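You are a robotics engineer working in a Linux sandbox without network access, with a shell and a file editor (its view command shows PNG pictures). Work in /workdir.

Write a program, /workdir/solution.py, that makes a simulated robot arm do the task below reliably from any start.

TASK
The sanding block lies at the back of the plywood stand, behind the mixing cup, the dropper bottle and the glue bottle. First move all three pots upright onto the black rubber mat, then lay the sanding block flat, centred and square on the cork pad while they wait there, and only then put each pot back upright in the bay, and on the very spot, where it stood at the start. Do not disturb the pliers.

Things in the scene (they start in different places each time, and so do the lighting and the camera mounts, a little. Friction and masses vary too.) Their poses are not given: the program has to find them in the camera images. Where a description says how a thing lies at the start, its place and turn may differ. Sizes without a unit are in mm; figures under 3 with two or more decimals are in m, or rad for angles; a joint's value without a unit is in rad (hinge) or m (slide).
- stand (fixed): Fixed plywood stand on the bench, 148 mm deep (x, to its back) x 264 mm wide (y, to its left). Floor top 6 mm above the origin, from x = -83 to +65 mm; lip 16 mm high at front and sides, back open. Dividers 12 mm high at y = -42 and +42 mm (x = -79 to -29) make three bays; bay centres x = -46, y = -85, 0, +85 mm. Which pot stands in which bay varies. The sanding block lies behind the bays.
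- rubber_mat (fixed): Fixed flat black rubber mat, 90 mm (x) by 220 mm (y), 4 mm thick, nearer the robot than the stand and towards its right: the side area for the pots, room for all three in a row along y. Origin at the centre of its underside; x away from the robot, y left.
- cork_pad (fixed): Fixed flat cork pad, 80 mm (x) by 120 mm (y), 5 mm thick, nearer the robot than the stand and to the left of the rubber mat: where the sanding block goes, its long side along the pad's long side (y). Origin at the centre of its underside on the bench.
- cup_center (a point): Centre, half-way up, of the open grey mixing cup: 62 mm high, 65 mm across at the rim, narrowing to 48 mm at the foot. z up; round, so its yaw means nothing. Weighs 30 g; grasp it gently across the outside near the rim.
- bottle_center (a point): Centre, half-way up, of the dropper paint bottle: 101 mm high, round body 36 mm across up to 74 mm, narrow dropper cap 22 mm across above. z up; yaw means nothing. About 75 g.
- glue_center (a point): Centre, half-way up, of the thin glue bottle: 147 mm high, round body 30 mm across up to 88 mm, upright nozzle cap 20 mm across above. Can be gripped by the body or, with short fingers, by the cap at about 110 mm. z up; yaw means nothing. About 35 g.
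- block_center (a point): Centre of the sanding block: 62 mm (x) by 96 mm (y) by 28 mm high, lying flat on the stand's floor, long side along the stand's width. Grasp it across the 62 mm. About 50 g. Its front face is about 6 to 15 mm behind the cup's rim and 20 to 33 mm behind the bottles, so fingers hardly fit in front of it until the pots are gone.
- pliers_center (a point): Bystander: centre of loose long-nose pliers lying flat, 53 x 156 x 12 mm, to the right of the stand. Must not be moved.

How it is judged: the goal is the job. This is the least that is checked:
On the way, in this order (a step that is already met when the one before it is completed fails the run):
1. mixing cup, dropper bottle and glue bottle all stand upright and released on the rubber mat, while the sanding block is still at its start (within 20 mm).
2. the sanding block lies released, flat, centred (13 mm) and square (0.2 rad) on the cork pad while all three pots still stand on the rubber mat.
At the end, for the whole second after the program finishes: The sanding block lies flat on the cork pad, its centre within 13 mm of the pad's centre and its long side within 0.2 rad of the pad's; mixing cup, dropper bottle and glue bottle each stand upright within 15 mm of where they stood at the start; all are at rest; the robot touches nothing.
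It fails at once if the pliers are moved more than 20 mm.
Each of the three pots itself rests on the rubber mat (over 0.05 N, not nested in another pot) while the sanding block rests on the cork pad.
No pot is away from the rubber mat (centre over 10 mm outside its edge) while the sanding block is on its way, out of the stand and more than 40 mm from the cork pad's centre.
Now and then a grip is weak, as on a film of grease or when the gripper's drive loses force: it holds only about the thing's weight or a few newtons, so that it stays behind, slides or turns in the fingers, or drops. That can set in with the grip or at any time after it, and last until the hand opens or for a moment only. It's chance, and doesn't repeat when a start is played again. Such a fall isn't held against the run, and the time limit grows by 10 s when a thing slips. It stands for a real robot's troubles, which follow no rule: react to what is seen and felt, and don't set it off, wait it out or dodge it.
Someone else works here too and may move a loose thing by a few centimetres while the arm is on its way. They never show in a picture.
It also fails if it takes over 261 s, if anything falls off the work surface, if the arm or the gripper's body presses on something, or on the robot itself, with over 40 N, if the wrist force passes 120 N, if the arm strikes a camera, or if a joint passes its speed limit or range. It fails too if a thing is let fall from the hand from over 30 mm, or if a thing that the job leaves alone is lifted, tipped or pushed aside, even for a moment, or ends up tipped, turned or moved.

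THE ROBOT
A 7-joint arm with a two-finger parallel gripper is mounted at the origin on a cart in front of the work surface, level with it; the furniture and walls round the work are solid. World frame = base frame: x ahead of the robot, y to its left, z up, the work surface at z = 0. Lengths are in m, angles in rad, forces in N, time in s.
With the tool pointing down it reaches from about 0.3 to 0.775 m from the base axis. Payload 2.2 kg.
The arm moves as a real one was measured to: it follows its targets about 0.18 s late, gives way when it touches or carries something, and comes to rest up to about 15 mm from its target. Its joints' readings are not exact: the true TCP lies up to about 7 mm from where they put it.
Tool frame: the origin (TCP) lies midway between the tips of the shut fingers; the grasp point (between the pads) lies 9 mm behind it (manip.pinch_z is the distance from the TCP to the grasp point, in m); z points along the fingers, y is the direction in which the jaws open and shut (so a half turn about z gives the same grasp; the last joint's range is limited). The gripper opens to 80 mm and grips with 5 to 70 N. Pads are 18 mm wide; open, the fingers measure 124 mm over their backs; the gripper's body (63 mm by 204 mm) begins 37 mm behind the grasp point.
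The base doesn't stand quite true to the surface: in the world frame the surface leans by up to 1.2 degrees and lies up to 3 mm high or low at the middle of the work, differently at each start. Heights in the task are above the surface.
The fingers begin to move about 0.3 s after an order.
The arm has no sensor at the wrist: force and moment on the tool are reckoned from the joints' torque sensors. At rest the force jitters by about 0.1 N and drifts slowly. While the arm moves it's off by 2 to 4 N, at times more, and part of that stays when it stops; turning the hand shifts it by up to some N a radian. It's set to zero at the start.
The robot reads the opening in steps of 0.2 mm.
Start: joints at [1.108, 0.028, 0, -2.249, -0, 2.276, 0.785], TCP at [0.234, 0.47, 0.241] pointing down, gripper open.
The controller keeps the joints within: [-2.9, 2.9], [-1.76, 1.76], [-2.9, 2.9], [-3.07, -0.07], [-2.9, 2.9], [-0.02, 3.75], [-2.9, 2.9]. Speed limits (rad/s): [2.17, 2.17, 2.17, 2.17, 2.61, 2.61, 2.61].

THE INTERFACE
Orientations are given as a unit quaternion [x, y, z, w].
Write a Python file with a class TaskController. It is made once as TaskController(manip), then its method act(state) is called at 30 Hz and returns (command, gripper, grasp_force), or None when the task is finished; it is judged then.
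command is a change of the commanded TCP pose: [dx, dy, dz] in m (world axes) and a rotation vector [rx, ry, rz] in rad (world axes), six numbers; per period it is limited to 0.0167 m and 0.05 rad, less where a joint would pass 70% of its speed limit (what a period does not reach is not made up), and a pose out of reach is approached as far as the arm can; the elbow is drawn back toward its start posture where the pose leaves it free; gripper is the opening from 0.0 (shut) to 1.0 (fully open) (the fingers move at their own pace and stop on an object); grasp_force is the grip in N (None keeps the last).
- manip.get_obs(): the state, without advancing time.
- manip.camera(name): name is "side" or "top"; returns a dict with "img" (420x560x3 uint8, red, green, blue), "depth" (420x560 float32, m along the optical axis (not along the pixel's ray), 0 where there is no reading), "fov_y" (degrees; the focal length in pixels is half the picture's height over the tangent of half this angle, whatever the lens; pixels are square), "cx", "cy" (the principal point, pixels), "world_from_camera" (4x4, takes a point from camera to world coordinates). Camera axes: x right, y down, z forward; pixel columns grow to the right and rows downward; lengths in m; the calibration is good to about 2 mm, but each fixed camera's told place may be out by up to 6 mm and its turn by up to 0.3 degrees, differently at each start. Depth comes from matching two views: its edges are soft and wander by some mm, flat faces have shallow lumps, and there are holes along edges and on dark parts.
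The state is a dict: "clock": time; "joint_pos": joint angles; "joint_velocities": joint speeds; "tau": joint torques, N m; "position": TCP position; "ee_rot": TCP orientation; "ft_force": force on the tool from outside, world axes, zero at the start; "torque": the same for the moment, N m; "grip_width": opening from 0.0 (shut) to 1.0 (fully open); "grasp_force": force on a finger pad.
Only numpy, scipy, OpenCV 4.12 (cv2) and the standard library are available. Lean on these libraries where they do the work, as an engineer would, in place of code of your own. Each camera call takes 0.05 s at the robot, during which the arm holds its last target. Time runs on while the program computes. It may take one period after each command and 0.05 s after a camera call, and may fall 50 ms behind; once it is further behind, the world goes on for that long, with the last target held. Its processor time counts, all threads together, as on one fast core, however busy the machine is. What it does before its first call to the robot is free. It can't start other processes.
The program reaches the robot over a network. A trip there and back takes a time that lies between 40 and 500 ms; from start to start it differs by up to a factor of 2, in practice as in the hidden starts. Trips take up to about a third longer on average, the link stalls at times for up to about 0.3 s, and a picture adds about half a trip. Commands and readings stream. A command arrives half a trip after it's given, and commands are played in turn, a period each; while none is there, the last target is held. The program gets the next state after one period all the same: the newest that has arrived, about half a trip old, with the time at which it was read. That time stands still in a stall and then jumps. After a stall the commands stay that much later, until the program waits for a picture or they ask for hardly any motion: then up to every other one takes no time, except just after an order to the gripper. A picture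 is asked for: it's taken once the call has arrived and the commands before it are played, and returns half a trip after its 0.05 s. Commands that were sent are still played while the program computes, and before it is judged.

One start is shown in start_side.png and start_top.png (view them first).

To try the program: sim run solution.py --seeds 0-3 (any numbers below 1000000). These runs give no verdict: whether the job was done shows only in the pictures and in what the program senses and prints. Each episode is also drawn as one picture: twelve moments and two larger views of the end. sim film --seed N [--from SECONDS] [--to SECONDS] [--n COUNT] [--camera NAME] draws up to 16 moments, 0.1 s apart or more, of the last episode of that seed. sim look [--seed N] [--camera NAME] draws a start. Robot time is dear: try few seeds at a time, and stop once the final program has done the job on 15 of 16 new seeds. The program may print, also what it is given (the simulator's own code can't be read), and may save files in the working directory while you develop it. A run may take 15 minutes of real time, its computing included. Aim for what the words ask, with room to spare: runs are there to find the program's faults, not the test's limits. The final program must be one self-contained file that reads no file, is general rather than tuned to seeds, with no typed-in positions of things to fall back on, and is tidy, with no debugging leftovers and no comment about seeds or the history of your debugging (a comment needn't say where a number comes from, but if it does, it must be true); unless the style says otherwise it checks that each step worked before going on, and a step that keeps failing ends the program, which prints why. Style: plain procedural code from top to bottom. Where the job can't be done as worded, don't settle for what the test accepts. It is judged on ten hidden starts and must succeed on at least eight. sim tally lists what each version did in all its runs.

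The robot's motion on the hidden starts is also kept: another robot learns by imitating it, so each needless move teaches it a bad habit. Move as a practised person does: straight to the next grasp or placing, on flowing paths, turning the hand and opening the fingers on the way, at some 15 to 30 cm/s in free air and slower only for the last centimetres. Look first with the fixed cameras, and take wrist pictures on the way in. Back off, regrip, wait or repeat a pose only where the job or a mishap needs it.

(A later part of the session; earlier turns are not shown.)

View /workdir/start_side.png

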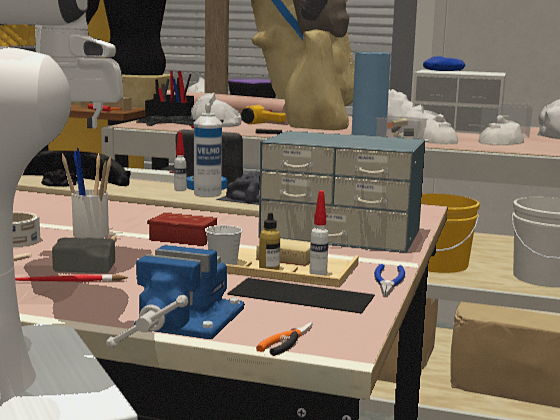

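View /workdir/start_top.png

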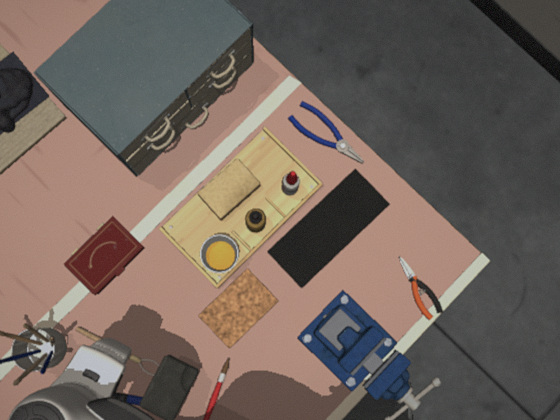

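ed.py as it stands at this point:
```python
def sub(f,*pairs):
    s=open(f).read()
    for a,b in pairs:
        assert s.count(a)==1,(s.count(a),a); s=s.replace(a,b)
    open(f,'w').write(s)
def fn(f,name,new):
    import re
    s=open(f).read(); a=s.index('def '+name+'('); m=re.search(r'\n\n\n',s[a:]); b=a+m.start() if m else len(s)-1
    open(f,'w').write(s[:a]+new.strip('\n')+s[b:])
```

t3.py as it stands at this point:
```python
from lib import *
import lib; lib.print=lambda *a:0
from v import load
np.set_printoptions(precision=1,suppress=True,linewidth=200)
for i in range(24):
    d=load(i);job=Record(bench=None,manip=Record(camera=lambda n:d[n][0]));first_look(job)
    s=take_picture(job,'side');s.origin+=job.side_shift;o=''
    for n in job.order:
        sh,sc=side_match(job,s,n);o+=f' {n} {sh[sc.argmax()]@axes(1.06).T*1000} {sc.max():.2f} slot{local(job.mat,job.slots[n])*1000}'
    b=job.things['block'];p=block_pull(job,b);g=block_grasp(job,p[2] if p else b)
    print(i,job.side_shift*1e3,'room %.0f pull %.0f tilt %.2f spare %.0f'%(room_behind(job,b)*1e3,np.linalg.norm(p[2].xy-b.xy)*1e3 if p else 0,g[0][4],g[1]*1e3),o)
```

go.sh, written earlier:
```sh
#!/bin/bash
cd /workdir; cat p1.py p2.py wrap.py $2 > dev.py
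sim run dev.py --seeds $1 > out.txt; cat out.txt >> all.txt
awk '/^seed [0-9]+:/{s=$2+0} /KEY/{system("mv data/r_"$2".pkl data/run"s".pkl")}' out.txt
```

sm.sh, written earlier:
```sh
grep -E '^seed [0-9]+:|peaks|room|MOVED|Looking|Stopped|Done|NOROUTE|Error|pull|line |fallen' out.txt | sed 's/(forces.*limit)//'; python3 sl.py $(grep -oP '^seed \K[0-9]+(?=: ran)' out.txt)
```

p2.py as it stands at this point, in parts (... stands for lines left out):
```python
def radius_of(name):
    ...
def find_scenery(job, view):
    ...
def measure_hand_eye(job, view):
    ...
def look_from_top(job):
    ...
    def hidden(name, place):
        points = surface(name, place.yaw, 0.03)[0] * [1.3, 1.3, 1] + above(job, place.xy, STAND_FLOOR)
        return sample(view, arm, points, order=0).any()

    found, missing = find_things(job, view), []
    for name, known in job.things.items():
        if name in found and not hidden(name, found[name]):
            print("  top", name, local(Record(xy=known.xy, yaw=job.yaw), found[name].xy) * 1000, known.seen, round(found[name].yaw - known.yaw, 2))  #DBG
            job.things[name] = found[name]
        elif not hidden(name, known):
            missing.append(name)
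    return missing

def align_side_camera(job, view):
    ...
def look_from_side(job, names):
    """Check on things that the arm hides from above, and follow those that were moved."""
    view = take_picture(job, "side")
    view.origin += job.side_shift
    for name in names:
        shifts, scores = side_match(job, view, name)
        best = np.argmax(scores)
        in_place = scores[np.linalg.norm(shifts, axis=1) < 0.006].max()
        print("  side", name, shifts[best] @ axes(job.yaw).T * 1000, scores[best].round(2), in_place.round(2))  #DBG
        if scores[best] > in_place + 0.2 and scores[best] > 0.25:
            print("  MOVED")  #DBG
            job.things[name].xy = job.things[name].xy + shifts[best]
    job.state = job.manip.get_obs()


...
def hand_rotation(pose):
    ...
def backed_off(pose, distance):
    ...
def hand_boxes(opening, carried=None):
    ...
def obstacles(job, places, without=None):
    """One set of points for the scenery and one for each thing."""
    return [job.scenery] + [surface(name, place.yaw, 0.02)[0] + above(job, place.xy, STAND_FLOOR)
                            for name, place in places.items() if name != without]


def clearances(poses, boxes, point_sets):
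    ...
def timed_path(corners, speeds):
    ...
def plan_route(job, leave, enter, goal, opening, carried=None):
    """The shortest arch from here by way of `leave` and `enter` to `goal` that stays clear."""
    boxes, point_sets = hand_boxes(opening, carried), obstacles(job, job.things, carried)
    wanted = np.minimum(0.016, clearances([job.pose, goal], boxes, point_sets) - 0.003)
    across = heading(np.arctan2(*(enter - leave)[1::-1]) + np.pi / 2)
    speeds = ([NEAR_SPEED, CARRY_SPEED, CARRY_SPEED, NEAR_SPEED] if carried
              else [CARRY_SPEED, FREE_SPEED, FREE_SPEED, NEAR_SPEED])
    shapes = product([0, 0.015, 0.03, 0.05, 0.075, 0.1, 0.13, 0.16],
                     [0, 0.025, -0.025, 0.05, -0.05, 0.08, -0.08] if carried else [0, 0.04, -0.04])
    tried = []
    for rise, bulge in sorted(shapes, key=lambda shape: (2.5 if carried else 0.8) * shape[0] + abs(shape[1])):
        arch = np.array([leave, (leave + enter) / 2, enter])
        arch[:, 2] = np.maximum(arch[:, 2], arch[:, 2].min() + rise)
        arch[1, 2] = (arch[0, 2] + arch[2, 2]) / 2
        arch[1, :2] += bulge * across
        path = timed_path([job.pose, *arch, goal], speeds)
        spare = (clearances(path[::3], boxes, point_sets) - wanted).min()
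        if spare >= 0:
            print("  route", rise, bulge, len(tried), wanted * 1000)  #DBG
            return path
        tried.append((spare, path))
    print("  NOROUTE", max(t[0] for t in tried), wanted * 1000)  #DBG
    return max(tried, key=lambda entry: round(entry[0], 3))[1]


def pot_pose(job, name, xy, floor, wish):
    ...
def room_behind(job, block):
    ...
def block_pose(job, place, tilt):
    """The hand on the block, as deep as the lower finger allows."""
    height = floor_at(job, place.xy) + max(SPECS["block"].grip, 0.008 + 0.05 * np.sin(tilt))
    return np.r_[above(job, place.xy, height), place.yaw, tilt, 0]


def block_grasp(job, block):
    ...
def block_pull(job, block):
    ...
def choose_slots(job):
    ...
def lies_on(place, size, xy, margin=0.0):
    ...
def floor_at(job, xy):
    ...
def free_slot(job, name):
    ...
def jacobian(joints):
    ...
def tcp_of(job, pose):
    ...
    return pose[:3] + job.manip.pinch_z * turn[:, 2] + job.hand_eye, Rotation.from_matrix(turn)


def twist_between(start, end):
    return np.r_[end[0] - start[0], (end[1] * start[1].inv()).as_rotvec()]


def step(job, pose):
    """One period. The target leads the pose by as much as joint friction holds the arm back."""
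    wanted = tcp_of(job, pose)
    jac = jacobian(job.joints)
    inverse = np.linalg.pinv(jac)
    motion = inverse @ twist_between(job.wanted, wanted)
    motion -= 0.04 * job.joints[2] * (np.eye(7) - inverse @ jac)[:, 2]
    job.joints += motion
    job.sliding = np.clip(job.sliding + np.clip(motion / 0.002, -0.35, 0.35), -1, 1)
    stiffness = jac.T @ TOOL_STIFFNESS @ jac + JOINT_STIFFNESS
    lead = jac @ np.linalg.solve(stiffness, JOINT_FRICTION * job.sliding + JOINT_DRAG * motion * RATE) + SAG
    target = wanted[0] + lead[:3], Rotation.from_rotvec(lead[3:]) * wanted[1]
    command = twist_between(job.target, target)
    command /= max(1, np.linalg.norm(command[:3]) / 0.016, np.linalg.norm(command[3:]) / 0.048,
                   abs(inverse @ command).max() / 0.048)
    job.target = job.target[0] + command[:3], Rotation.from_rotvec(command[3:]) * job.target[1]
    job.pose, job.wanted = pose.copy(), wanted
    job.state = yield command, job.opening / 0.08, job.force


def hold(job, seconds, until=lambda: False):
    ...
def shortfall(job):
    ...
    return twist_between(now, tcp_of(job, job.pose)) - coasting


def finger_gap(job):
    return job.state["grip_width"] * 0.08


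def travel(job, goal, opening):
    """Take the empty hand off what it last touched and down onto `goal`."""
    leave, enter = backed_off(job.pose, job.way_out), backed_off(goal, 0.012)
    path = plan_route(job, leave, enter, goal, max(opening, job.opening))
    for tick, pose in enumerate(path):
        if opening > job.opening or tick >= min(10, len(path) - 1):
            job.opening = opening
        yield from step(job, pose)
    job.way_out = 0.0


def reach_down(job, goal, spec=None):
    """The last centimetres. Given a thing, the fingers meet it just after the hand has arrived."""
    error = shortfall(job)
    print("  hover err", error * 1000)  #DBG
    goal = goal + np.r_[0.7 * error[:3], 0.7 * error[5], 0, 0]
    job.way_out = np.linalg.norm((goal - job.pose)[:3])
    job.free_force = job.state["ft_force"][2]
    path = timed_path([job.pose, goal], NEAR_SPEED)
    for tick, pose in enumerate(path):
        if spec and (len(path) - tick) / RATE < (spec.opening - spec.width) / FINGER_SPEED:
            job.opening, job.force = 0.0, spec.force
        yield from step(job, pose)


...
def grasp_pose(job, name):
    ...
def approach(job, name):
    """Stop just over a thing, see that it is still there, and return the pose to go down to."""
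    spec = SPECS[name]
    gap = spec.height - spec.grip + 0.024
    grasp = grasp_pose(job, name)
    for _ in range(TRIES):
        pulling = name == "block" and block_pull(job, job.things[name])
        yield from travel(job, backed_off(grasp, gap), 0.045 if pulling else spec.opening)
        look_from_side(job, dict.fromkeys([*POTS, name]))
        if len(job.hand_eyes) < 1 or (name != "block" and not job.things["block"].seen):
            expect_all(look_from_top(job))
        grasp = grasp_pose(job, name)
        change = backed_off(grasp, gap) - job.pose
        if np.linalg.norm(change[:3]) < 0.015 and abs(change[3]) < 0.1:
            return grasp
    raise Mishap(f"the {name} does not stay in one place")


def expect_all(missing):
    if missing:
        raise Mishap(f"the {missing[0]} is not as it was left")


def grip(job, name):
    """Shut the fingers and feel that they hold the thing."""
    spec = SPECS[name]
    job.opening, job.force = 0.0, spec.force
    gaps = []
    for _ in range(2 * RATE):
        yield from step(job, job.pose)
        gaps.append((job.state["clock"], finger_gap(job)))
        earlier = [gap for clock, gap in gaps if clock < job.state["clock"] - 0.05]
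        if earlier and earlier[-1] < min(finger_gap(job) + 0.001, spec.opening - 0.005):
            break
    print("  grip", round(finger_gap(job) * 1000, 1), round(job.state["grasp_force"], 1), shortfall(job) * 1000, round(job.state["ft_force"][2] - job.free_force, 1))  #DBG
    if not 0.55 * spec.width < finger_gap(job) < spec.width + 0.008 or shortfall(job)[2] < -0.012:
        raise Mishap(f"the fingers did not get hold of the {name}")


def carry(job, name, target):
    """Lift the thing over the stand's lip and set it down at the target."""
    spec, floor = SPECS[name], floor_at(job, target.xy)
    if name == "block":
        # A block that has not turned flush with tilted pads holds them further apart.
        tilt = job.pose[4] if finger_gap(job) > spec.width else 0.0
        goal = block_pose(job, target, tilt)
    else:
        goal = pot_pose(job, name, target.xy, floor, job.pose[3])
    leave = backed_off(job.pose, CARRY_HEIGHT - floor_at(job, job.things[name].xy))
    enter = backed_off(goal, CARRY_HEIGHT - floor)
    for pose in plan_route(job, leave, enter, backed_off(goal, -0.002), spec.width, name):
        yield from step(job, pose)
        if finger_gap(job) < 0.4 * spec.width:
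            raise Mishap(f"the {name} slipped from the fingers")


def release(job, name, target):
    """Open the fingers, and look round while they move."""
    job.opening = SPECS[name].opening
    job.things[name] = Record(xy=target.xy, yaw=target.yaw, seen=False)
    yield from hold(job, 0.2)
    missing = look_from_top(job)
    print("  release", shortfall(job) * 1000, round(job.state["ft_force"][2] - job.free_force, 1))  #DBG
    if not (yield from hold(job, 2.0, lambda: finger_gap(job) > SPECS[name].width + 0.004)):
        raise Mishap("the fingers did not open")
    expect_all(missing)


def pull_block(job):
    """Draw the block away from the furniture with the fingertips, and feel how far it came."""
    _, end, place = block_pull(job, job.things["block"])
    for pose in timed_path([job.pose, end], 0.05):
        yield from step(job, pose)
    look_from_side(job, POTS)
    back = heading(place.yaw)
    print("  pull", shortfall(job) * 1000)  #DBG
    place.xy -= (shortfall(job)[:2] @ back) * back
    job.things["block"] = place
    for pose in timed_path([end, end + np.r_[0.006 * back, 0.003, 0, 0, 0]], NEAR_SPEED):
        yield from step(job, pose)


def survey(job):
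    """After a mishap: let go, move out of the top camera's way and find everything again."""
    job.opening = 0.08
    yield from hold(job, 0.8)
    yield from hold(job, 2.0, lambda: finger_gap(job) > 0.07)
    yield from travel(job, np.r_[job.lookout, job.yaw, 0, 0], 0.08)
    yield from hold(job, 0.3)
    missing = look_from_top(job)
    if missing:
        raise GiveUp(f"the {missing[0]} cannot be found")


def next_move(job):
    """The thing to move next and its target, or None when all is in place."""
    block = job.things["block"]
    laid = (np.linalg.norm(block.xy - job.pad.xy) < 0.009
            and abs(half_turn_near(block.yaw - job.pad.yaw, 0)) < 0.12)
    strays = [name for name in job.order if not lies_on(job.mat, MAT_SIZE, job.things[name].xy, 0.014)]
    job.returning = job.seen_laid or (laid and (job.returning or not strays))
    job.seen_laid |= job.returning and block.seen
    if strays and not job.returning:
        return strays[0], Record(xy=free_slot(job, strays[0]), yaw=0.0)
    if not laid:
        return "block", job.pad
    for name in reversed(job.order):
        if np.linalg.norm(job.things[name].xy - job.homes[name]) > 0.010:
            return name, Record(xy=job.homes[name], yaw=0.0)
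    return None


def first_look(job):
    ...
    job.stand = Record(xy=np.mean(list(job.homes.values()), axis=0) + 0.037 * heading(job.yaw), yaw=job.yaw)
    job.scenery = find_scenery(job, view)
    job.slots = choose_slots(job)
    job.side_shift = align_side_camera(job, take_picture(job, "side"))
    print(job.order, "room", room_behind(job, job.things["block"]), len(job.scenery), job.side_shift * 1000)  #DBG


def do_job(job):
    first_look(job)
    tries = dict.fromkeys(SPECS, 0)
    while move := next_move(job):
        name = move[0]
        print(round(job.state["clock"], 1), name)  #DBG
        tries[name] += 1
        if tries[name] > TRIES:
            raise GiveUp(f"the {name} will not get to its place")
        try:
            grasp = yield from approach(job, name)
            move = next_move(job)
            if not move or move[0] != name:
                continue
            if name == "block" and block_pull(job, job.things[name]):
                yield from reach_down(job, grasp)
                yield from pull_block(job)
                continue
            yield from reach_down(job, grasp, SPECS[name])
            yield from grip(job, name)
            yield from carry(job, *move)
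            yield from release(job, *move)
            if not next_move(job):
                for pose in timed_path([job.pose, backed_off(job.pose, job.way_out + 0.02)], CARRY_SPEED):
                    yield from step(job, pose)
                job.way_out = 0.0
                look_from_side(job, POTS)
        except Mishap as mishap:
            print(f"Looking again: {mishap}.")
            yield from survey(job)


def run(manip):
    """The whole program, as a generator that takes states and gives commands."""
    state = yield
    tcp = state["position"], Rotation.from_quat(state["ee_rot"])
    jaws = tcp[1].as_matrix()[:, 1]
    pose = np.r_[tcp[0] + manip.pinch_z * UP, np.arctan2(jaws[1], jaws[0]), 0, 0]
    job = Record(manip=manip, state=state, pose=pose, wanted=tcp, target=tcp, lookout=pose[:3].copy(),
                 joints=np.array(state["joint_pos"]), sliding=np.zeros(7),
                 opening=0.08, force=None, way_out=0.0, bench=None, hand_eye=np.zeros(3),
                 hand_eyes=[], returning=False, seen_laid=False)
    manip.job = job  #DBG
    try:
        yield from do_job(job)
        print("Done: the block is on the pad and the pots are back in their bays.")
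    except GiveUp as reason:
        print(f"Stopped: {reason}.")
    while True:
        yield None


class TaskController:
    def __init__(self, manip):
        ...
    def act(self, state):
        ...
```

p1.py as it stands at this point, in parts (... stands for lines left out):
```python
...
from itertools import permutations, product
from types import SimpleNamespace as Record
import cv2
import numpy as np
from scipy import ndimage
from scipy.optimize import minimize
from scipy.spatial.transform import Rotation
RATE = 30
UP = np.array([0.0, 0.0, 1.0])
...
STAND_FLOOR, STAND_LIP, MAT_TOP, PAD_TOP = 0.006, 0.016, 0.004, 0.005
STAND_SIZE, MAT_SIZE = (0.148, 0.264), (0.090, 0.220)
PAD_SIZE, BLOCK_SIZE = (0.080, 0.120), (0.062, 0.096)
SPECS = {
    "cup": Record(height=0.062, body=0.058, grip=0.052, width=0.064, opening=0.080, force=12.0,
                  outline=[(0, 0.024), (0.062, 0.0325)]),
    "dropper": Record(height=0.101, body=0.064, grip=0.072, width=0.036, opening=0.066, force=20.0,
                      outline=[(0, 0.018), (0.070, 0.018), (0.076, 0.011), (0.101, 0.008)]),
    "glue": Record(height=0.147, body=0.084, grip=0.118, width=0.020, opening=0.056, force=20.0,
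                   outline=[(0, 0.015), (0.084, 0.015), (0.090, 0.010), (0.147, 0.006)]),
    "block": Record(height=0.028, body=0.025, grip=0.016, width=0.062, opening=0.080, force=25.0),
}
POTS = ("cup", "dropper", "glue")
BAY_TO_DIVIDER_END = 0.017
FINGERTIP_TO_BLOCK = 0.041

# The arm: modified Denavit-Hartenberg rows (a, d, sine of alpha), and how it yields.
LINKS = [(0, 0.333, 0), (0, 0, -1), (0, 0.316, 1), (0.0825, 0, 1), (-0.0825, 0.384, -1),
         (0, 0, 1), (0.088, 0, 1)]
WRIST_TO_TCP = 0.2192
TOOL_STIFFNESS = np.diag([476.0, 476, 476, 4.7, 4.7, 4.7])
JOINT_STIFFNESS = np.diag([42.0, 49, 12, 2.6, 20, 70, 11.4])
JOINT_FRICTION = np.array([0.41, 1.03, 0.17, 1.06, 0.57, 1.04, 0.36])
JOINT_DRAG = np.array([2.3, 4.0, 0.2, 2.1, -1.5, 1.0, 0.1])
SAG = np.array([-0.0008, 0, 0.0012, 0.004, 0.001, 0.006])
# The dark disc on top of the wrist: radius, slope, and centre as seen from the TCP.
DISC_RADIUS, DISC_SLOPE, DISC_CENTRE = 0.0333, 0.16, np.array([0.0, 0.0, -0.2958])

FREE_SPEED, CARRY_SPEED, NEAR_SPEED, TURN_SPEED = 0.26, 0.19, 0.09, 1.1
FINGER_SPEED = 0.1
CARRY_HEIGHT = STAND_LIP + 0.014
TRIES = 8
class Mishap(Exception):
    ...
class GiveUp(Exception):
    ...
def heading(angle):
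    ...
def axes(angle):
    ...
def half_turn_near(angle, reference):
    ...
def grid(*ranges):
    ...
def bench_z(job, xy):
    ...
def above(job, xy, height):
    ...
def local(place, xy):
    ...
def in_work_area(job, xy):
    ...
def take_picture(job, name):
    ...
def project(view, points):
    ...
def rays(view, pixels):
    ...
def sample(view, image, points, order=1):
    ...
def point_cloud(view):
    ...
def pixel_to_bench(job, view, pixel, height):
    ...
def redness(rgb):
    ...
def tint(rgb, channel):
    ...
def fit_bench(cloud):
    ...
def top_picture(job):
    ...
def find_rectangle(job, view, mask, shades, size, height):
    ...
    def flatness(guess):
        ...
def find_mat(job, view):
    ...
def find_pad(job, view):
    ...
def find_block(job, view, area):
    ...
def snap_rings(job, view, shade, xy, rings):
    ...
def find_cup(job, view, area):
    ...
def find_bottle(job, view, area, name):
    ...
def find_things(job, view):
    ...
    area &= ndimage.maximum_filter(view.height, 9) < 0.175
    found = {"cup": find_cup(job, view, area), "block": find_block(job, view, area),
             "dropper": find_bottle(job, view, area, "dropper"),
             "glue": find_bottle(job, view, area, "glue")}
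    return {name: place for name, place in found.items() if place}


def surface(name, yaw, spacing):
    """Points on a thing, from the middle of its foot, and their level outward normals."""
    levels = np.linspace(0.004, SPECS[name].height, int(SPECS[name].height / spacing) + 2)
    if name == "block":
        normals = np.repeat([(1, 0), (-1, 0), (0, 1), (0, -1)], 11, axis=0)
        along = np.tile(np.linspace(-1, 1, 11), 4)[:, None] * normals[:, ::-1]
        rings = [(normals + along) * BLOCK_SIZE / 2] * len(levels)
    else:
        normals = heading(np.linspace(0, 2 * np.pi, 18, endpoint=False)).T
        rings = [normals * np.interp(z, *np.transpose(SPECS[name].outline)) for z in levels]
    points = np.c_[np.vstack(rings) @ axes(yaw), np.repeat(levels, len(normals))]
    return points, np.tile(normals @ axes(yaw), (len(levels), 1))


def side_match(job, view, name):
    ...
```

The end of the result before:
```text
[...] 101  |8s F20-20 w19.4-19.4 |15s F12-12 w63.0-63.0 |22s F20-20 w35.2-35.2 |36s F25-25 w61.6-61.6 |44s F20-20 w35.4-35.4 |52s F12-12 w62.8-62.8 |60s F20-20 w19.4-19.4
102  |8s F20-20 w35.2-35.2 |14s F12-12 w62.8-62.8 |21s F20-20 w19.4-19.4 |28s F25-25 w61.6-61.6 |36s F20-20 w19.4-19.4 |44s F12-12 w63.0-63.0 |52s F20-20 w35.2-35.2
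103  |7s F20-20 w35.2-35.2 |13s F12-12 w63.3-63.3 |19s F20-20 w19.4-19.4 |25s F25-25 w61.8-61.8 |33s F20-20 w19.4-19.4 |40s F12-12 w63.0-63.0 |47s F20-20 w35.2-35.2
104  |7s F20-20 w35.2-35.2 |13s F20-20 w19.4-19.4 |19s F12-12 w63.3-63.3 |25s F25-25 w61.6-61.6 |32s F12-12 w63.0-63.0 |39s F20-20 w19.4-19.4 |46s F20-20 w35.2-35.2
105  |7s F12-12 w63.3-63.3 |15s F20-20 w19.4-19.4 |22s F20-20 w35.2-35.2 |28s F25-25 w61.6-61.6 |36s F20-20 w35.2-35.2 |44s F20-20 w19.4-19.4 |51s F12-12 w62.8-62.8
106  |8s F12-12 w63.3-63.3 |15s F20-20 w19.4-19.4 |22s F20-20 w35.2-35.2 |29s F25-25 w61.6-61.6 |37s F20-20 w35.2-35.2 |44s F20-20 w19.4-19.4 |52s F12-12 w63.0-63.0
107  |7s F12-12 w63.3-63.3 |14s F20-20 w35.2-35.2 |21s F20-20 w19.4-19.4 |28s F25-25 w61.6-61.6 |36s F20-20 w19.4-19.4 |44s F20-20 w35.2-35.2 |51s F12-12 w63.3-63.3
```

```bash
cd /workdir; cat p1.py p2.py > lib.py; cat > pk.py <<'E'
import sys,pickle,numpy as np
from scipy import ndimage
for s in sys.argv[1:]:
    log,pics=pickle.load(open(f'data/run{s}.pkl','rb'))
    F=np.array([l[0]['ft_force'] for l in log]);d=F-ndimage.median_filter(F,(61,1));n=np.linalg.norm(d,axis=1)
    for i in np.where((n>6)&(n==ndimage.maximum_filter1d(n,31)))[0]:
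        st=log[i][0];print(s,'%.1f'%st['clock'],d[i].round(1),st['position'].round(3),'w%.0f gf%.0f'%(st['grip_width']*80,st['grasp_force']))
E
python3 pk.py 100 101 102 103 104 105 106 107; grep -E '^      side' out.txt | awk '{d=$(NF-1)-$NF; if(d>0.08||$NF<0.25) print}'; grep -E 'top .*False' out.txt | tr -d '[]' | awk '{printf "%s %.1f, ",$2,sqrt($3^2+$4^2)}'; echo; grep -E '^seed.*ran|route|^    [0-9.]+ [a-z]' out.txt | awk '/^seed/{printf "\n%s ",$2;next} /route/{printf "(%s,%s)",$2,$3;next}{printf " %s",$2}'; echo; grep release out.txt | tr -d '[]' | awk '{printf "%s/%s ",$4,$NF}'
```

```bash
cd /workdir; cp $(grep -oP 'seed 103 drawn, picture: \K.*' out.txt) pics/cur.png
```

View /workdir/pics/cur.png

```text
100 25.8 [-7.8 -5.3 10. ] [0.582 0.311 0.015] w80 gf6
101 38.9 [-10.5  -6.5  10.9] [0.403 0.27  0.008] w80 gf6
102 25.2 [-2.7 -1.8 23.5] [0.48  0.172 0.149] w80 gf14
102 31.4 [-8.2 -7.8 11.8] [0.377 0.236 0.012] w80 gf6
103 28.3 [-8.4 -7.5 12.3] [0.382 0.269 0.012] w80 gf6
105 31.3 [-7.2 -8.1 12.2] [0.367 0.261 0.019] w80 gf6
106 31.6 [-7.9 -4.3  9. ] [0.385 0.254 0.013] w80 gf5
      side block [ -5.  -11.6] 0.2 0.19
      side block [ -3.4 -28.2] 0.2 0.19
      side block [-25.6  -8. ] 0.18 0.16
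      side block [ -2.3 -17. ] 0.19 0.19
      side block [ -4.5 -33.8] 0.23 0.19
glue 2.6, cup 4.3, dropper 3.8, cup 4.4, block 5.6, dropper 1.8, glue 1.3, cup 3.0, dropper 2.5, dropper 2.1, cup 1.0, block 4.5, dropper 0.4, cup 2.0, glue 1.6, glue 1.7, cup 1.1, block 4.1, dropper 1.3, cup 1.7, glue 1.1, glue 1.3, cup 0.4, block 3.7, dropper 1.7, cup 4.6, glue 2.4, cup 1.9, block 7.2, glue 2.6, cup 0.4, dropper 0.7, glue 1.7, dropper 1.9, block 2.4, glue 0.5, cup 1.8, dropper 2.2, glue 0.9, dropper 2.0, block 3.8, glue 2.0, cup 1.5, dropper 1.2, glue 1.1, block 3.7, glue 1.3, 

100:  glue(0,0)(0,0) dropper(0,0)(0,0) cup(0,0)(0,0) block(0.03,0)(0,-0.025) cup(0,0)(0.015,0) dropper(0,0)(0,0) glue(0,0)(0,0)
101:  glue(0,0)(0,0) cup(0,0)(0,0) dropper(0,0)(0,0) block(0.015,0) block(0,0)(0,-0.025) dropper(0,0)(0,-0.025) cup(0,0)(0,0) glue(0,0)(0,0)
102:  dropper(0,0)(0,0) cup(0,0)(0,0) glue(0,0)(0,0) block(0,0.04)(0,0) glue(0,0)(0,-0.025) cup(0,0)(0,0) dropper(0,0)(0,0)
103:  dropper(0,0)(0,0) cup(0,0)(0,0) glue(0,0)(0,0) block(0,0.04)(0,0) glue(0,0)(0,-0.025) cup(0,0)(0,0) dropper(0,0)(0,0)
104:  dropper(0,0)(0,0) glue(0,0)(0,0) cup(0,0)(0,0) block(0.03,0)(0,-0.025) cup(0,0)(0,-0.05) glue(0,0)(0,0) dropper(0,0)(0,0)
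105:  cup(0.015,0)(0,0) glue(0,0)(0,0) dropper(0,0)(0,0) block(0,0.04)(0,0) dropper(0,0)(0,-0.025) glue(0,0)(0,0) cup(0,0)(0,0)
106:  cup(0.015,0)(0,0) glue(0,0)(0,0) dropper(0,0)(0,0) block(0.03,0)(0,0) dropper(0,0)(0,-0.025) glue(0,0)(0,0) cup(0,0)(0,0)
107:  cup(0,0)(0,0) dropper(0,0)(0,0) glue(0,0)(0,0) block(0,0.04)(0,0) glue(0,0)(0,0) dropper(0,0)(0,0) cup(0,0)(0,0)
-1.5/-0.9 -0.7/0.9 -0.6/0.3 -1.4/1.8 -1.4/-1.2 -1.2/0.5 -0.8/0.1 -0.2/0.9 -1.1/-0.3 -0.7/2.2 -0.7/7.1 -1.4/-0.7 -1.5/0.7 -0.8/-0.0 -1.5/0.4 -1.1/2.1 -0.5/-1.2 -0.3/13.3 -0.5/-0.4 -1.5/0.4 -0.9/-0.4 -1.7/0.4 -1.4/-0.0 -1.2/0.1 -1.7/1.2 -0.5/1.7 -1.1/-1.0 -1.1/0.3 -1.1/0.6 -0.4/0.3 -0.8/1.4 -0.7/2.7 -1.2/0.4 -1.1/0.9 -1.6/-1.6 -1.6/0.5 -0.5/1.1 -1.2/-1.2 -0.3/18.5 -0.7/-0.1 -0.1/-0.4 -1.2/-0.3 -1.5/-0.0 -0.4/0.1 -0.9/1.5 -1.3/0.8 -0.9/0.6 -0.8/0.6 -1.5/0.5 -1.4/0.3 -0.1/-0.4 -0./-0.9 -1.2/2.3 -1.1/-2.4 -1.3/0.9 -1.4/-0.6
```

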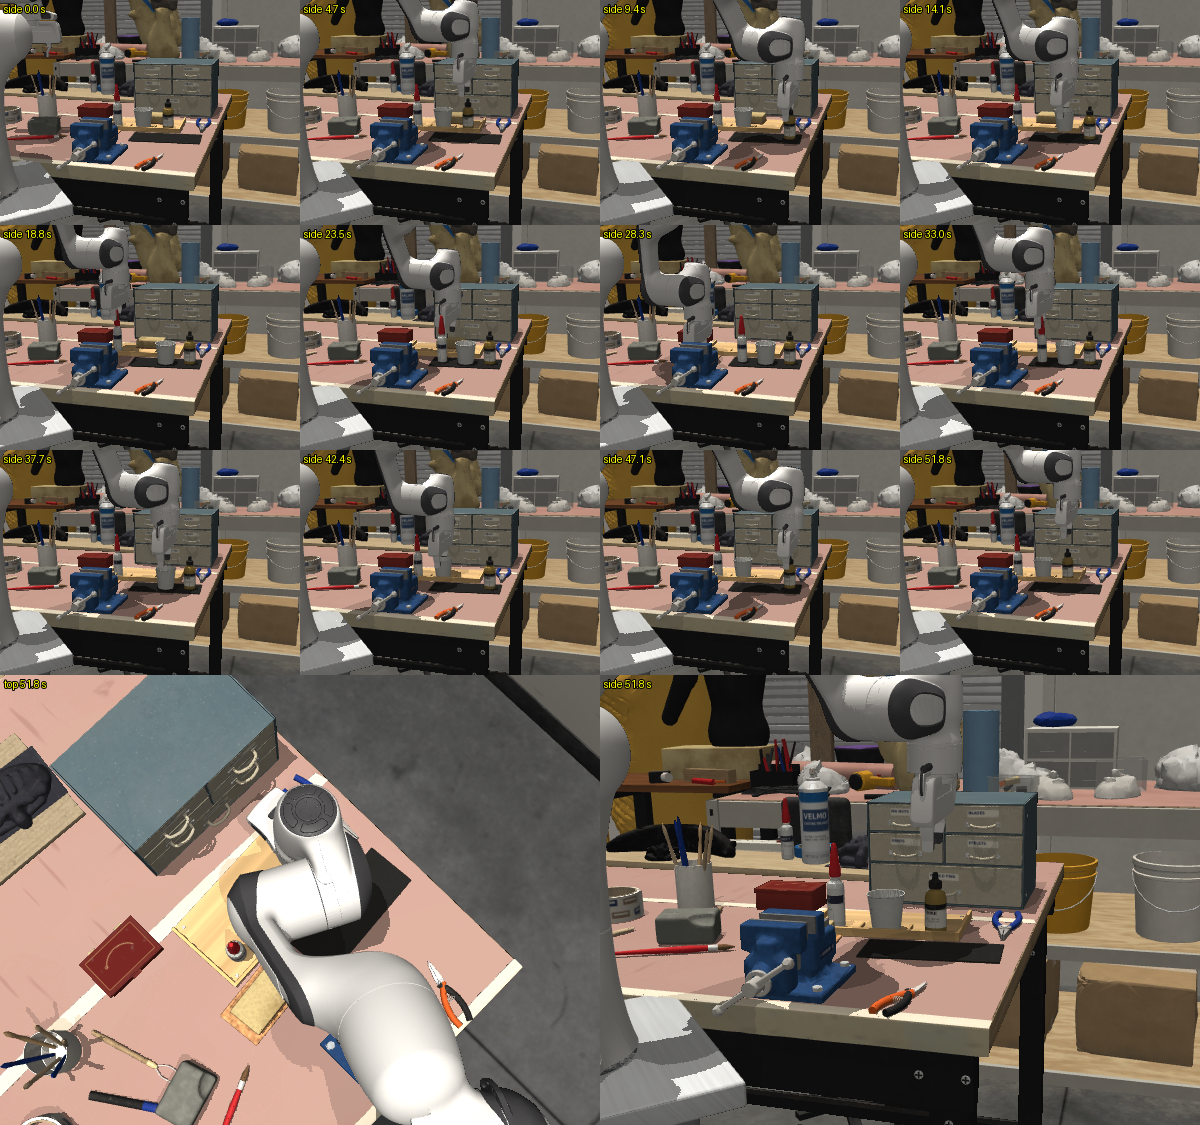

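```bash
cd /workdir; python3 - <<'E'
from ed import *
sub('p2.py',
("""    wanted = np.minimum(0.016, clearances([job.pose, goal], boxes, point_sets) - 0.003)
""","""    wanted = np.minimum(0.016, clearances([job.pose, goal], boxes, point_sets) - 0.003)
    wanted_aloft = np.minimum(0.012, clearances([leave, enter], boxes, point_sets) - 0.004)
"""),
("""        spare = (clearances(path[::3], boxes, point_sets) - wanted).min()
""","""        first, last = sorted(np.linalg.norm(path - arch[::2, None], axis=2).argmin(1))
        spare = min(*clearances(path[::3], boxes, point_sets) - wanted,
                    *clearances(path[first:last + 1:2], boxes, point_sets) - wanted_aloft)
"""),
("gap = spec.height - spec.grip + 0.024","gap = spec.height - spec.grip + 0.025"),
("job.way_out = np.linalg.norm((goal - job.pose)[:3])","job.way_out = np.linalg.norm((goal - job.pose)[:3]) + 0.008"),
("    job.opening = SPECS[name].opening\n","    # The pad may lie right against the stand's lip, which leaves the fingers little room.\n    job.opening = finger_gap(job) + 0.007 if name == \"block\" else SPECS[name].opening\n"),
("lambda: finger_gap(job) > SPECS[name].width + 0.004","lambda: finger_gap(job) > held + 0.004"),
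('while they move."""\n','while they move."""\n    held = finger_gap(job)\n'),("finger_gap(job) + 0.007 if","held + 0.007 if"),
("if opening > job.opening or tick >= min(10, len(path) - 1):","if tick >= min(12, len(path) - 1):"),
("""    return [job.scenery] + [surface(name, place.yaw, 0.02)[0] + above(job, place.xy, STAND_FLOOR)
                            for name, place in places.items() if name != without]""",
"""    point_sets = [job.scenery]
    for name, place in places.items():
        points = surface(name, place.yaw, 0.02)[0]
        if name in job.fallen:
            tip_over = Rotation.from_euler("yz", [np.pi / 2, place.yaw])
            points = tip_over.apply(points - SPECS[name].height / 2 * UP) + radius_of(name) * UP
        if name != without:
            point_sets.append(points + above(job, place.xy, STAND_FLOOR))
    return point_sets"""),
("""        if scores[best] > in_place + 0.2 and scores[best] > 0.25:
            print("  MOVED")  #DBG
            job.things[name].xy = job.things[name].xy + shifts[best]
""","""        if in_place > max(scores[best] - 0.2, -0.1):
            continue
        if scores[best] < 0.6 or not job.things[name].seen:
            raise Mishap(f"the {name} is not as it was left")
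        print("  MOVED")  #DBG
        job.things[name].xy = job.things[name].xy + shifts[best]
"""),
("""    jac = jacobian(job.joints)
    inverse = np.linalg.pinv(jac)
    motion = inverse @ twist_between(job.wanted, wanted)
    motion -= 0.04 * job.joints[2] * (np.eye(7) - inverse @ jac)[:, 2]
""","""    jac = jacobian(job.joints)
    motion = joint_motion(job.joints, twist_between(job.wanted, wanted))
"""),("abs(inverse @ command)","abs(np.linalg.pinv(jac) @ command)"),
("def step(job",'''def joint_motion(joints, twist):
    """The joints' share of one period's twist, with the elbow drawn back."""
    jac = jacobian(joints)
    inverse = np.linalg.pinv(jac)
    return inverse @ twist - 0.04 * joints[2] * (np.eye(7) - inverse @ jac)[:, 2]


def within_joint_range(job, corners):
    joints, last = job.joints.copy(), job.wanted
    for pose in timed_path([job.pose, *corners], FREE_SPEED)[::2]:
        tcp = tcp_of(job, pose)
        joints, last = joints + joint_motion(joints, twist_between(last, tcp)), tcp
        if (joints < JOINT_RANGE[0] + 0.2).any() or (joints > JOINT_RANGE[1] - 0.2).any():
            return False
    return True


def follow(job, path):
    for pose in path:
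        yield from step(job, pose)


def step(job'''),
("""    for pose in timed_path([job.pose, end], 0.05):
        yield from step(job, pose)
""","    yield from follow(job, timed_path([job.pose, end], 0.05))\n"),
("""    for pose in timed_path([end, end + np.r_[0.006 * back, 0.003, 0, 0, 0]], NEAR_SPEED):
        yield from step(job, pose)
""","    yield from follow(job, timed_path([end, end + np.r_[0.006 * back, 0.003, 0, 0, 0]], NEAR_SPEED))\n"),
("""            job.things[name] = found[name]
        elif not hidden(name, known):
            missing.append(name)
    return missing""","""            job.things[name] = found[name]
            job.fallen.discard(name)
        elif name not in job.fallen and not hidden(name, known):
            missing.append(name)
    return missing"""),
("if len(job.hand_eyes) < 1 or (name != \"block\" and not job.things[\"block\"].seen):","if not job.hand_eyes:"),
("returning=False,","fallen=set(), returning=False,"),
("""    for pose in plan_route(job, leave, enter, backed_off(goal, -0.002), spec.width, name):
        yield from step(job, pose)
        if finger_gap(job) < 0.4 * spec.width:
            raise Mishap(f"the {name} slipped from the fingers")
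""","""    path = plan_route(job, leave, enter, backed_off(goal, -0.002), spec.width, name)
    yield from follow_holding(job, name, path)
"""),
("def carry(",'''def follow_holding(job, name, path):
    for pose in path:
        yield from step(job, pose)
        job.grip_failed |= job.state["grasp_force"] < 0.4 * job.force
        if finger_gap(job) < 0.4 * SPECS[name].width:
            raise Mishap(f"the {name} slipped from the fingers")


def carry('''),
("""        raise Mishap("the fingers did not open")
""","""        raise Mishap("the fingers did not open")
    if job.grip_failed and name == "block":
        raise Mishap("the block may have shifted in the fingers")
"""),("0.008 + 0.05 * np.sin","0.009 + 0.05 * np.sin"),
("def next_move(",'''def righting_poses(job, name):
    """Hand poses on a fallen pot, and on the same pot stood up on a free spot."""
    place, spec = job.things[name], SPECS[name]
    from_foot = spec.body - 0.014
    along = from_foot - spec.height / 2
    held = above(job, place.xy + along * heading(place.yaw), place.axis_height + along * place.slope)
    boxes, point_sets = hand_boxes(spec.opening), obstacles(job, job.things, name)

    def ranked(poses):
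        gaps = [clearances([pose, backed_off(pose, 0.04)], boxes, point_sets).min() for pose in poses]
        order = np.argsort(-np.minimum(gaps, 0.015), kind="stable")
        return [poses[index] for index in order if gaps[index] > 0]

    yaw = half_turn_near(place.yaw + np.pi / 2, job.yaw - 0.5)
    sense = np.sign(np.sin(place.yaw - yaw))
    spots = job.mat.xy + grid([-0.014, 0.014], np.linspace(-0.08, 0.08, 5)) @ axes(job.mat.yaw)
    spots = [job.homes[name] if job.returning else free_slot(job, name), *spots, job.homes[name]]
    for grasp in ranked([np.r_[held, yaw, 0, -sense * lean] for lean in (0.7, 0.55, 0.4, 0.25)]):
        lean = grasp[5] + sense * (np.pi / 2 - place.slope)
        goals = [np.r_[above(job, xy, floor_at(job, xy) + from_foot - 0.003), yaw + turn, 0, lean]
                 for xy in spots for turn in sorted(np.arange(-3, 3.1, 0.5), key=abs)]
        for goal in ranked(goals)[:20]:
            if within_joint_range(job, [grasp, goal]):
                return grasp, goal
    raise GiveUp(f"the {name} has fallen where the hand cannot stand it up")


def stand_up(job, name):
    """Take a fallen pot with the hand aslant, and turn it upright over the other things."""
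    grasp, goal = righting_poses(job, name)
    print("  fallen", job.things[name], grasp * 1000, goal * 1000)  #DBG
    yield from travel(job, backed_off(grasp, 0.06), SPECS[name].opening)
    yield from hold(job, 0.8)
    yield from reach_down(job, grasp)
    yield from grip(job, name)
    aloft = [np.r_[pose[:2], 0.25, pose[3:]] for pose in (job.pose, goal)]
    corners = [job.pose, *aloft, goal + np.r_[0.03 * UP, 0, 0, 0], goal]
    yield from follow_holding(job, name, timed_path(corners, [CARRY_SPEED] * 3 + [0.05]))
    job.fallen.discard(name)
    yield from release(job, name, Record(xy=goal[:2], yaw=0.0))
    clear = backed_off(goal, 0.06)
    yield from follow(job, timed_path([job.pose, clear, np.r_[clear[:2], 0.2, clear[3:]]], CARRY_SPEED))
    job.way_out = 0.0


def transfer(job, name):
    """Take one thing to where it belongs next, unless the look on the way in says otherwise."""
    grasp = yield from approach(job, name)
    move = next_move(job)
    if not move or move[0] != name:
        return
    if name == "block" and block_pull(job, job.things[name]):
        yield from reach_down(job, grasp)
        yield from pull_block(job)
        return
    yield from reach_down(job, grasp, SPECS[name])
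    yield from grip(job, name)
    yield from carry(job, *move)
    yield from release(job, *move)


def final_check(job):
    """Lift the hand clear and see that the last pot stands."""
    yield from follow(job, timed_path([job.pose, backed_off(job.pose, job.way_out + 0.01)], CARRY_SPEED))
    job.way_out = 0.0
    look_from_side(job, POTS)
    if not job.things["block"].seen:
        yield from survey(job)


def next_move('''))
fn('p2.py','grip','''
def grip(job, name):
    """Shut the fingers and feel that they hold the thing; take a weak grip afresh."""
    spec = SPECS[name]
    for _ in range(3):
        job.opening, job.force, job.grip_failed = 0.0, spec.force, False
        gap, since = spec.opening - 0.004, np.inf
        for _ in range(3 * RATE):
            yield from step(job, job.pose)
            if finger_gap(job) < gap - 0.001:
                gap, since = finger_gap(job), job.state["clock"]
            firm = job.state["grasp_force"] > 0.6 * spec.force
            if job.state["clock"] - since > (0.05 if firm else 0.3):
                break
        print("  grip", round(finger_gap(job) * 1000, 1), round(job.state["grasp_force"], 1), shortfall(job) * 1000, round(job.state["ft_force"][2] - job.free_force, 1))  #DBG
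        if abs(finger_gap(job) - spec.width) > 0.016 or gap < 0.01 or shortfall(job)[2] < -0.012:
            break
        if firm:
            return
        job.opening = spec.opening
        yield from hold(job, 2.0, lambda: finger_gap(job) > spec.opening - 0.002)
    raise Mishap(f"the fingers did not get hold of the {name}")
''')
fn('p2.py','survey','''
def survey(job):
    """After a mishap: let go, move out of the top camera's way and find everything again."""
    if job.opening == 0:
        job.opening = 0.08
        yield from hold(job, 1.0)
    yield from travel(job, np.r_[job.lookout, job.yaw, 0, 0], 0.08, lowest=0.19)
    for _ in range(3):
        view = top_picture(job)
        found = find_things(job, view)
        job.fallen = set(POTS) - set(found)
        for name in sorted(job.fallen):
            found[name] = find_fallen(job, view, name, found)
        lost = [name for name in SPECS if not found.get(name)]
        if not lost:
            print("  survey", {n: local(job.stand, found[n].xy) * 1000 for n in found}, job.fallen)  #DBG
            job.things = found
            return
    raise GiveUp(f"the {lost[0]} cannot be found")
''')
fn('p2.py','do_job','''
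def do_job(job):
    first_look(job)
    tries = dict.fromkeys(SPECS, 0)
    while job.fallen or next_move(job):
        name = min(job.fallen) if job.fallen else next_move(job)[0]
        print(round(job.state["clock"], 1), name)  #DBG
        tries[name] += 1
        if tries[name] > TRIES:
            raise GiveUp(f"the {name} will not get to its place")
        try:
            yield from stand_up(job, name) if job.fallen else transfer(job, name)
            if not job.fallen and not next_move(job):
                yield from final_check(job)
        except Mishap as mishap:
            print(f"Looking again: {mishap}.")
            yield from survey(job)
''')
sub('p2.py',("def travel(job, goal, opening):","def travel(job, goal, opening, lowest=0.0):"),("    path = plan_route(job, leave, enter, goal, max(","    leave[2] = max(leave[2], lowest)\n    path = plan_route(job, leave, enter, goal, max("),
('    job.free_force = job.state["ft_force"][2]\n','    job.free_force = job.state["ft_force"][2]  #DBG\n'))
sub('p1.py',("WRIST_TO_TCP = 0.2192\n","WRIST_TO_TCP = 0.2192\nJOINT_RANGE = np.array([[-2.9, -1.76, -2.9, -3.07, -2.9, -0.02, -2.9],\n                        [2.9, 1.76, 2.9, -0.07, 2.9, 3.75, 2.9]])\n"),
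("def surface(",'''def find_fallen(job, view, name, others):
    """A pot on its side, by its relief: its middle, and its axis from foot to top; or None."""
    spec, xy = SPECS[name], view.cloud[..., :2]
    free = in_work_area(job, xy) & (view.height < 0.09) & (view.height > -0.02)
    for other, place in others.items():
        if other == "block":
            free &= ~(abs(local(place, xy)) < np.divide(BLOCK_SIZE, 2) + 0.006).all(-1)
        elif place:
            free &= np.linalg.norm(xy - place.xy, axis=2) > radius_of(other) + 0.01
    relief = np.where(free, np.maximum(view.height - 0.014, 0), 0).astype(np.float32)
    taper = (spec.outline[1][1] - spec.outline[0][1]) / spec.outline[1][0]

    def model(along, across):
        from_foot = along + spec.height / 2
        radius = np.interp(from_foot, *np.transpose(spec.outline), left=0, right=0)
        bulge = np.sqrt(np.maximum(radius ** 2 - across ** 2, 0))
        return np.where(bulge > 0, spec.outline[0][1] + taper * from_foot + bulge, 0)

    reach = np.arange(-52, 53) * (view.origin[2] - 0.03) / view.focal
    offsets = np.dstack(np.meshgrid(reach, reach)) @ view.turn[:2, :2].T
    fits = []
    for yaw in np.arange(0, 2 * np.pi, 0.08):
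        shape = np.maximum(model(*np.moveaxis(offsets @ axes(yaw).T, -1, 0)) + MAT_TOP - 0.014, 0)
        near = cv2.dilate(np.uint8(shape > 0), np.ones((9, 9))).astype(np.float32)
        match = 2 * cv2.filter2D(relief, -1, shape) - cv2.filter2D(relief ** 2, -1, near)
        _, score, _, pixel = cv2.minMaxLoc(match / np.sum(shape ** 2))
        fits.append((score, yaw, pixel))
    score, yaw, pixel = max(fits)
    print("  fallen", name, score)  #DBG
    if score < 0.5:
        return None
    middle = pixel_to_bench(job, view, np.array(pixel), 1.5 * radius_of(name))
    along = np.linspace(0.012, spec.body - 0.01, 20) - spec.height / 2
    ridge = above(job, middle + along[:, None] * heading(yaw), model(along, 0))
    slope, lift = np.polyfit(along, sample(view, view.height, ridge) - model(along, 0), 1)
    return Record(xy=middle, yaw=yaw, seen=True, slope=taper + np.clip(slope, -0.2, 0.2),
                  axis_height=max(lift, 0.002) + spec.outline[0][1] + taper * spec.height / 2)


def surface('''))
E
cat > inj.tpl <<'E'

_T2 = TaskController
class TaskController(_T2):
    n=0; k=0; done=False
    def act(s, st):
        o=super().act(st)
        if o and _C['n']==NTH and _C['t']>=TICK and not s.done:
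            if o[1]>0: s.done=True
            else:
                s.k+=1
                if s.k==1: s.w=st['grip_width']
                if s.k<14: return o[0], s.w+0.06, o[2]
        return o
_C=dict(n=0,t=0); _fh=follow_holding
def follow_holding(job,name,path):
    _C['n']+=1
    def it():
        for _C['t'],p in enumerate(path): yield p
    yield from _fh(job,name,it())
E
cat p1.py p2.py > lib.py; python3 t3.py | tail -1
inj(){ sed "s/NTH/$2/;s/TICK/$3/" inj.tpl > inj.py; ./go.sh $1 inj.py; bash sm.sh; grep -e survey -e picture out.txt; }; inj 100 1 8; inj 104 1 8; inj 107 1 10
```

```text
seed 100: ran (16.07 s, 2.2 s of it while the program computed)
  peaks : {'wrist_N': 1.9, 'joint_speed': 0.46}
    ['glue', 'dropper', 'cup'] room 0.1004687415718341 1631 [ 2.  -8.   5.1]
    Looking again: the glue slipped from the fingers.
      fallen glue 0.7612774126687504
    Stopped: the glue has fallen where the hand cannot stand it up.
100  |7s F0-20 w3.2-24.2
      survey {'cup': array([-36.8,  85. ]), 'block': array([35.2,  5.1]), 'dropper': array([-37.5,  -0.2]), 'glue': array([-184.5,  -69.3])} {'glue'}
seed 100 drawn, picture: /workdir/pics/film_49_100.png
seed 104: ran (52.24 s, 4.88 s of it while the program computed)
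  peaks : {'wrist_N': 8.15, 'joint_speed': 0.63}
    ['dropper', 'glue', 'cup'] room 0.13354784187595567 1480 [-8.  -6.   1.5]
    Looking again: the dropper is not as it was left.
      fallen dropper 0.8344735376050322
      fallen namespace(xy=array([0.4, 0.1]), yaw=np.float64(4.32), seen=True, slope=np.float64(0.10573778200108984), axis_height=np.float64(0.021734961912922915)) [ 438.1  143.7   19.7 -392.4    0.   250. ] [  536.6    46.6    46.9 -1392.4     0.  -1215.1]
    Looking again: the glue is not as it was left.
    Looking again: the fingers did not get hold of the cup.
      fallen cup 0.95201199740512
    Stopped: the cup has fallen where the hand cannot stand it up.
104  |7s F0-20 w13.6-40.0 |21s F20-20 w35.4-35.4 |33s F19-19 w16.7-16.7 |44s F0-13 w4.6-80.0
      survey {'cup': array([-37. ,  87.2]), 'block': array([ 35.8, -11.2]), 'glue': array([-37.5,  -1.8]), 'dropper': array([-146.8,  -13.8])} {'dropper'}
      survey {'cup': array([-36.9,  87.3]), 'block': array([ 35.8, -11.2]), 'dropper': array([-128.3, -144.8]), 'glue': array([-160.2,  -64.7])} set()
      survey {'block': array([ 36. , -11.6]), 'dropper': array([-128.5, -144.7]), 'glue': array([-160.3,  -64.3]), 'cup': array([60.2, 74.8])} {'cup'}
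seed 104 drawn, picture: /workdir/pics/film_50_104.png
seed 107: ran (80.18 s, 4.06 s of it while the program computed)
  peaks : {'wrist_N': 7.85, 'joint_speed': 0.65}
    ['cup', 'dropper', 'glue'] room 0.12666233262717408 1533 [  8.  -10.    6.3]
    Looking again: the cup is not as it was left.
      fallen cup 0.8875777196836753
      fallen namespace(xy=array([0.5, 0.1]), yaw=np.float64(3.92), seen=True, slope=np.float64(0.16670863093265612), axis_height=0.030250000000000003) [ 535.2  105.8   35.4 -792.4    0.   550. ] [ 577.8   49.    48.3 -792.4    0.  -854.1]
    Done: the block is on the pad and the pots are back in their bays.
107  |7s F0-12 w59.7-68.1 |23s F12-12 w59.9-59.9 |35s F20-20 w35.2-35.2 |42s F20-20 w19.4-19.4 |50s F25-25 w61.6-61.6 |57s F20-20 w19.4-19.4 |64s F20-20 w35.2-35.2 |71s F12-12 w63.3-63.3
      survey {'block': array([37.7, 14.1]), 'dropper': array([-37.2,  -0.6]), 'glue': array([-36.8,  82.4]), 'cup': array([-104.3, -101.5])} {'cup'}
      survey {'cup': array([-38. , -80.5]), 'block': array([-128.3,  130. ]), 'dropper': array([-38.8,   0.1]), 'glue': array([-38.2,  82.3])} set()
seed 107 drawn, picture: /workdir/pics/film_51_107.png
Traceback (most recent call last):
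  File "/workdir/t3.py", line 6, in <module>
    d=load(i);job=Record(bench=None,manip=Record(camera=lambda n:d[n][0]));first_look(job)
                                                                           ~~~~~~~~~~^^^^^
  File "/workdir/lib.py", line 1009, in first_look
    job.slots = choose_slots(job)
                ~~~~~~~~~~~~^^^^^
  File "/workdir/lib.py", line 639, in choose_slots
    gap = clearances(poses, hand_boxes(0.08), obstacles(job, places)[1:]).min()
                                              ~~~~~~~~~^^^^^^^^^^^^^
  File "/workdir/lib.py", line 507, in obstacles
    if name in job.fallen:
               ^^^^^^^^^^
AttributeError: 'types.SimpleNamespace' object has no attribute 'fallen'
```

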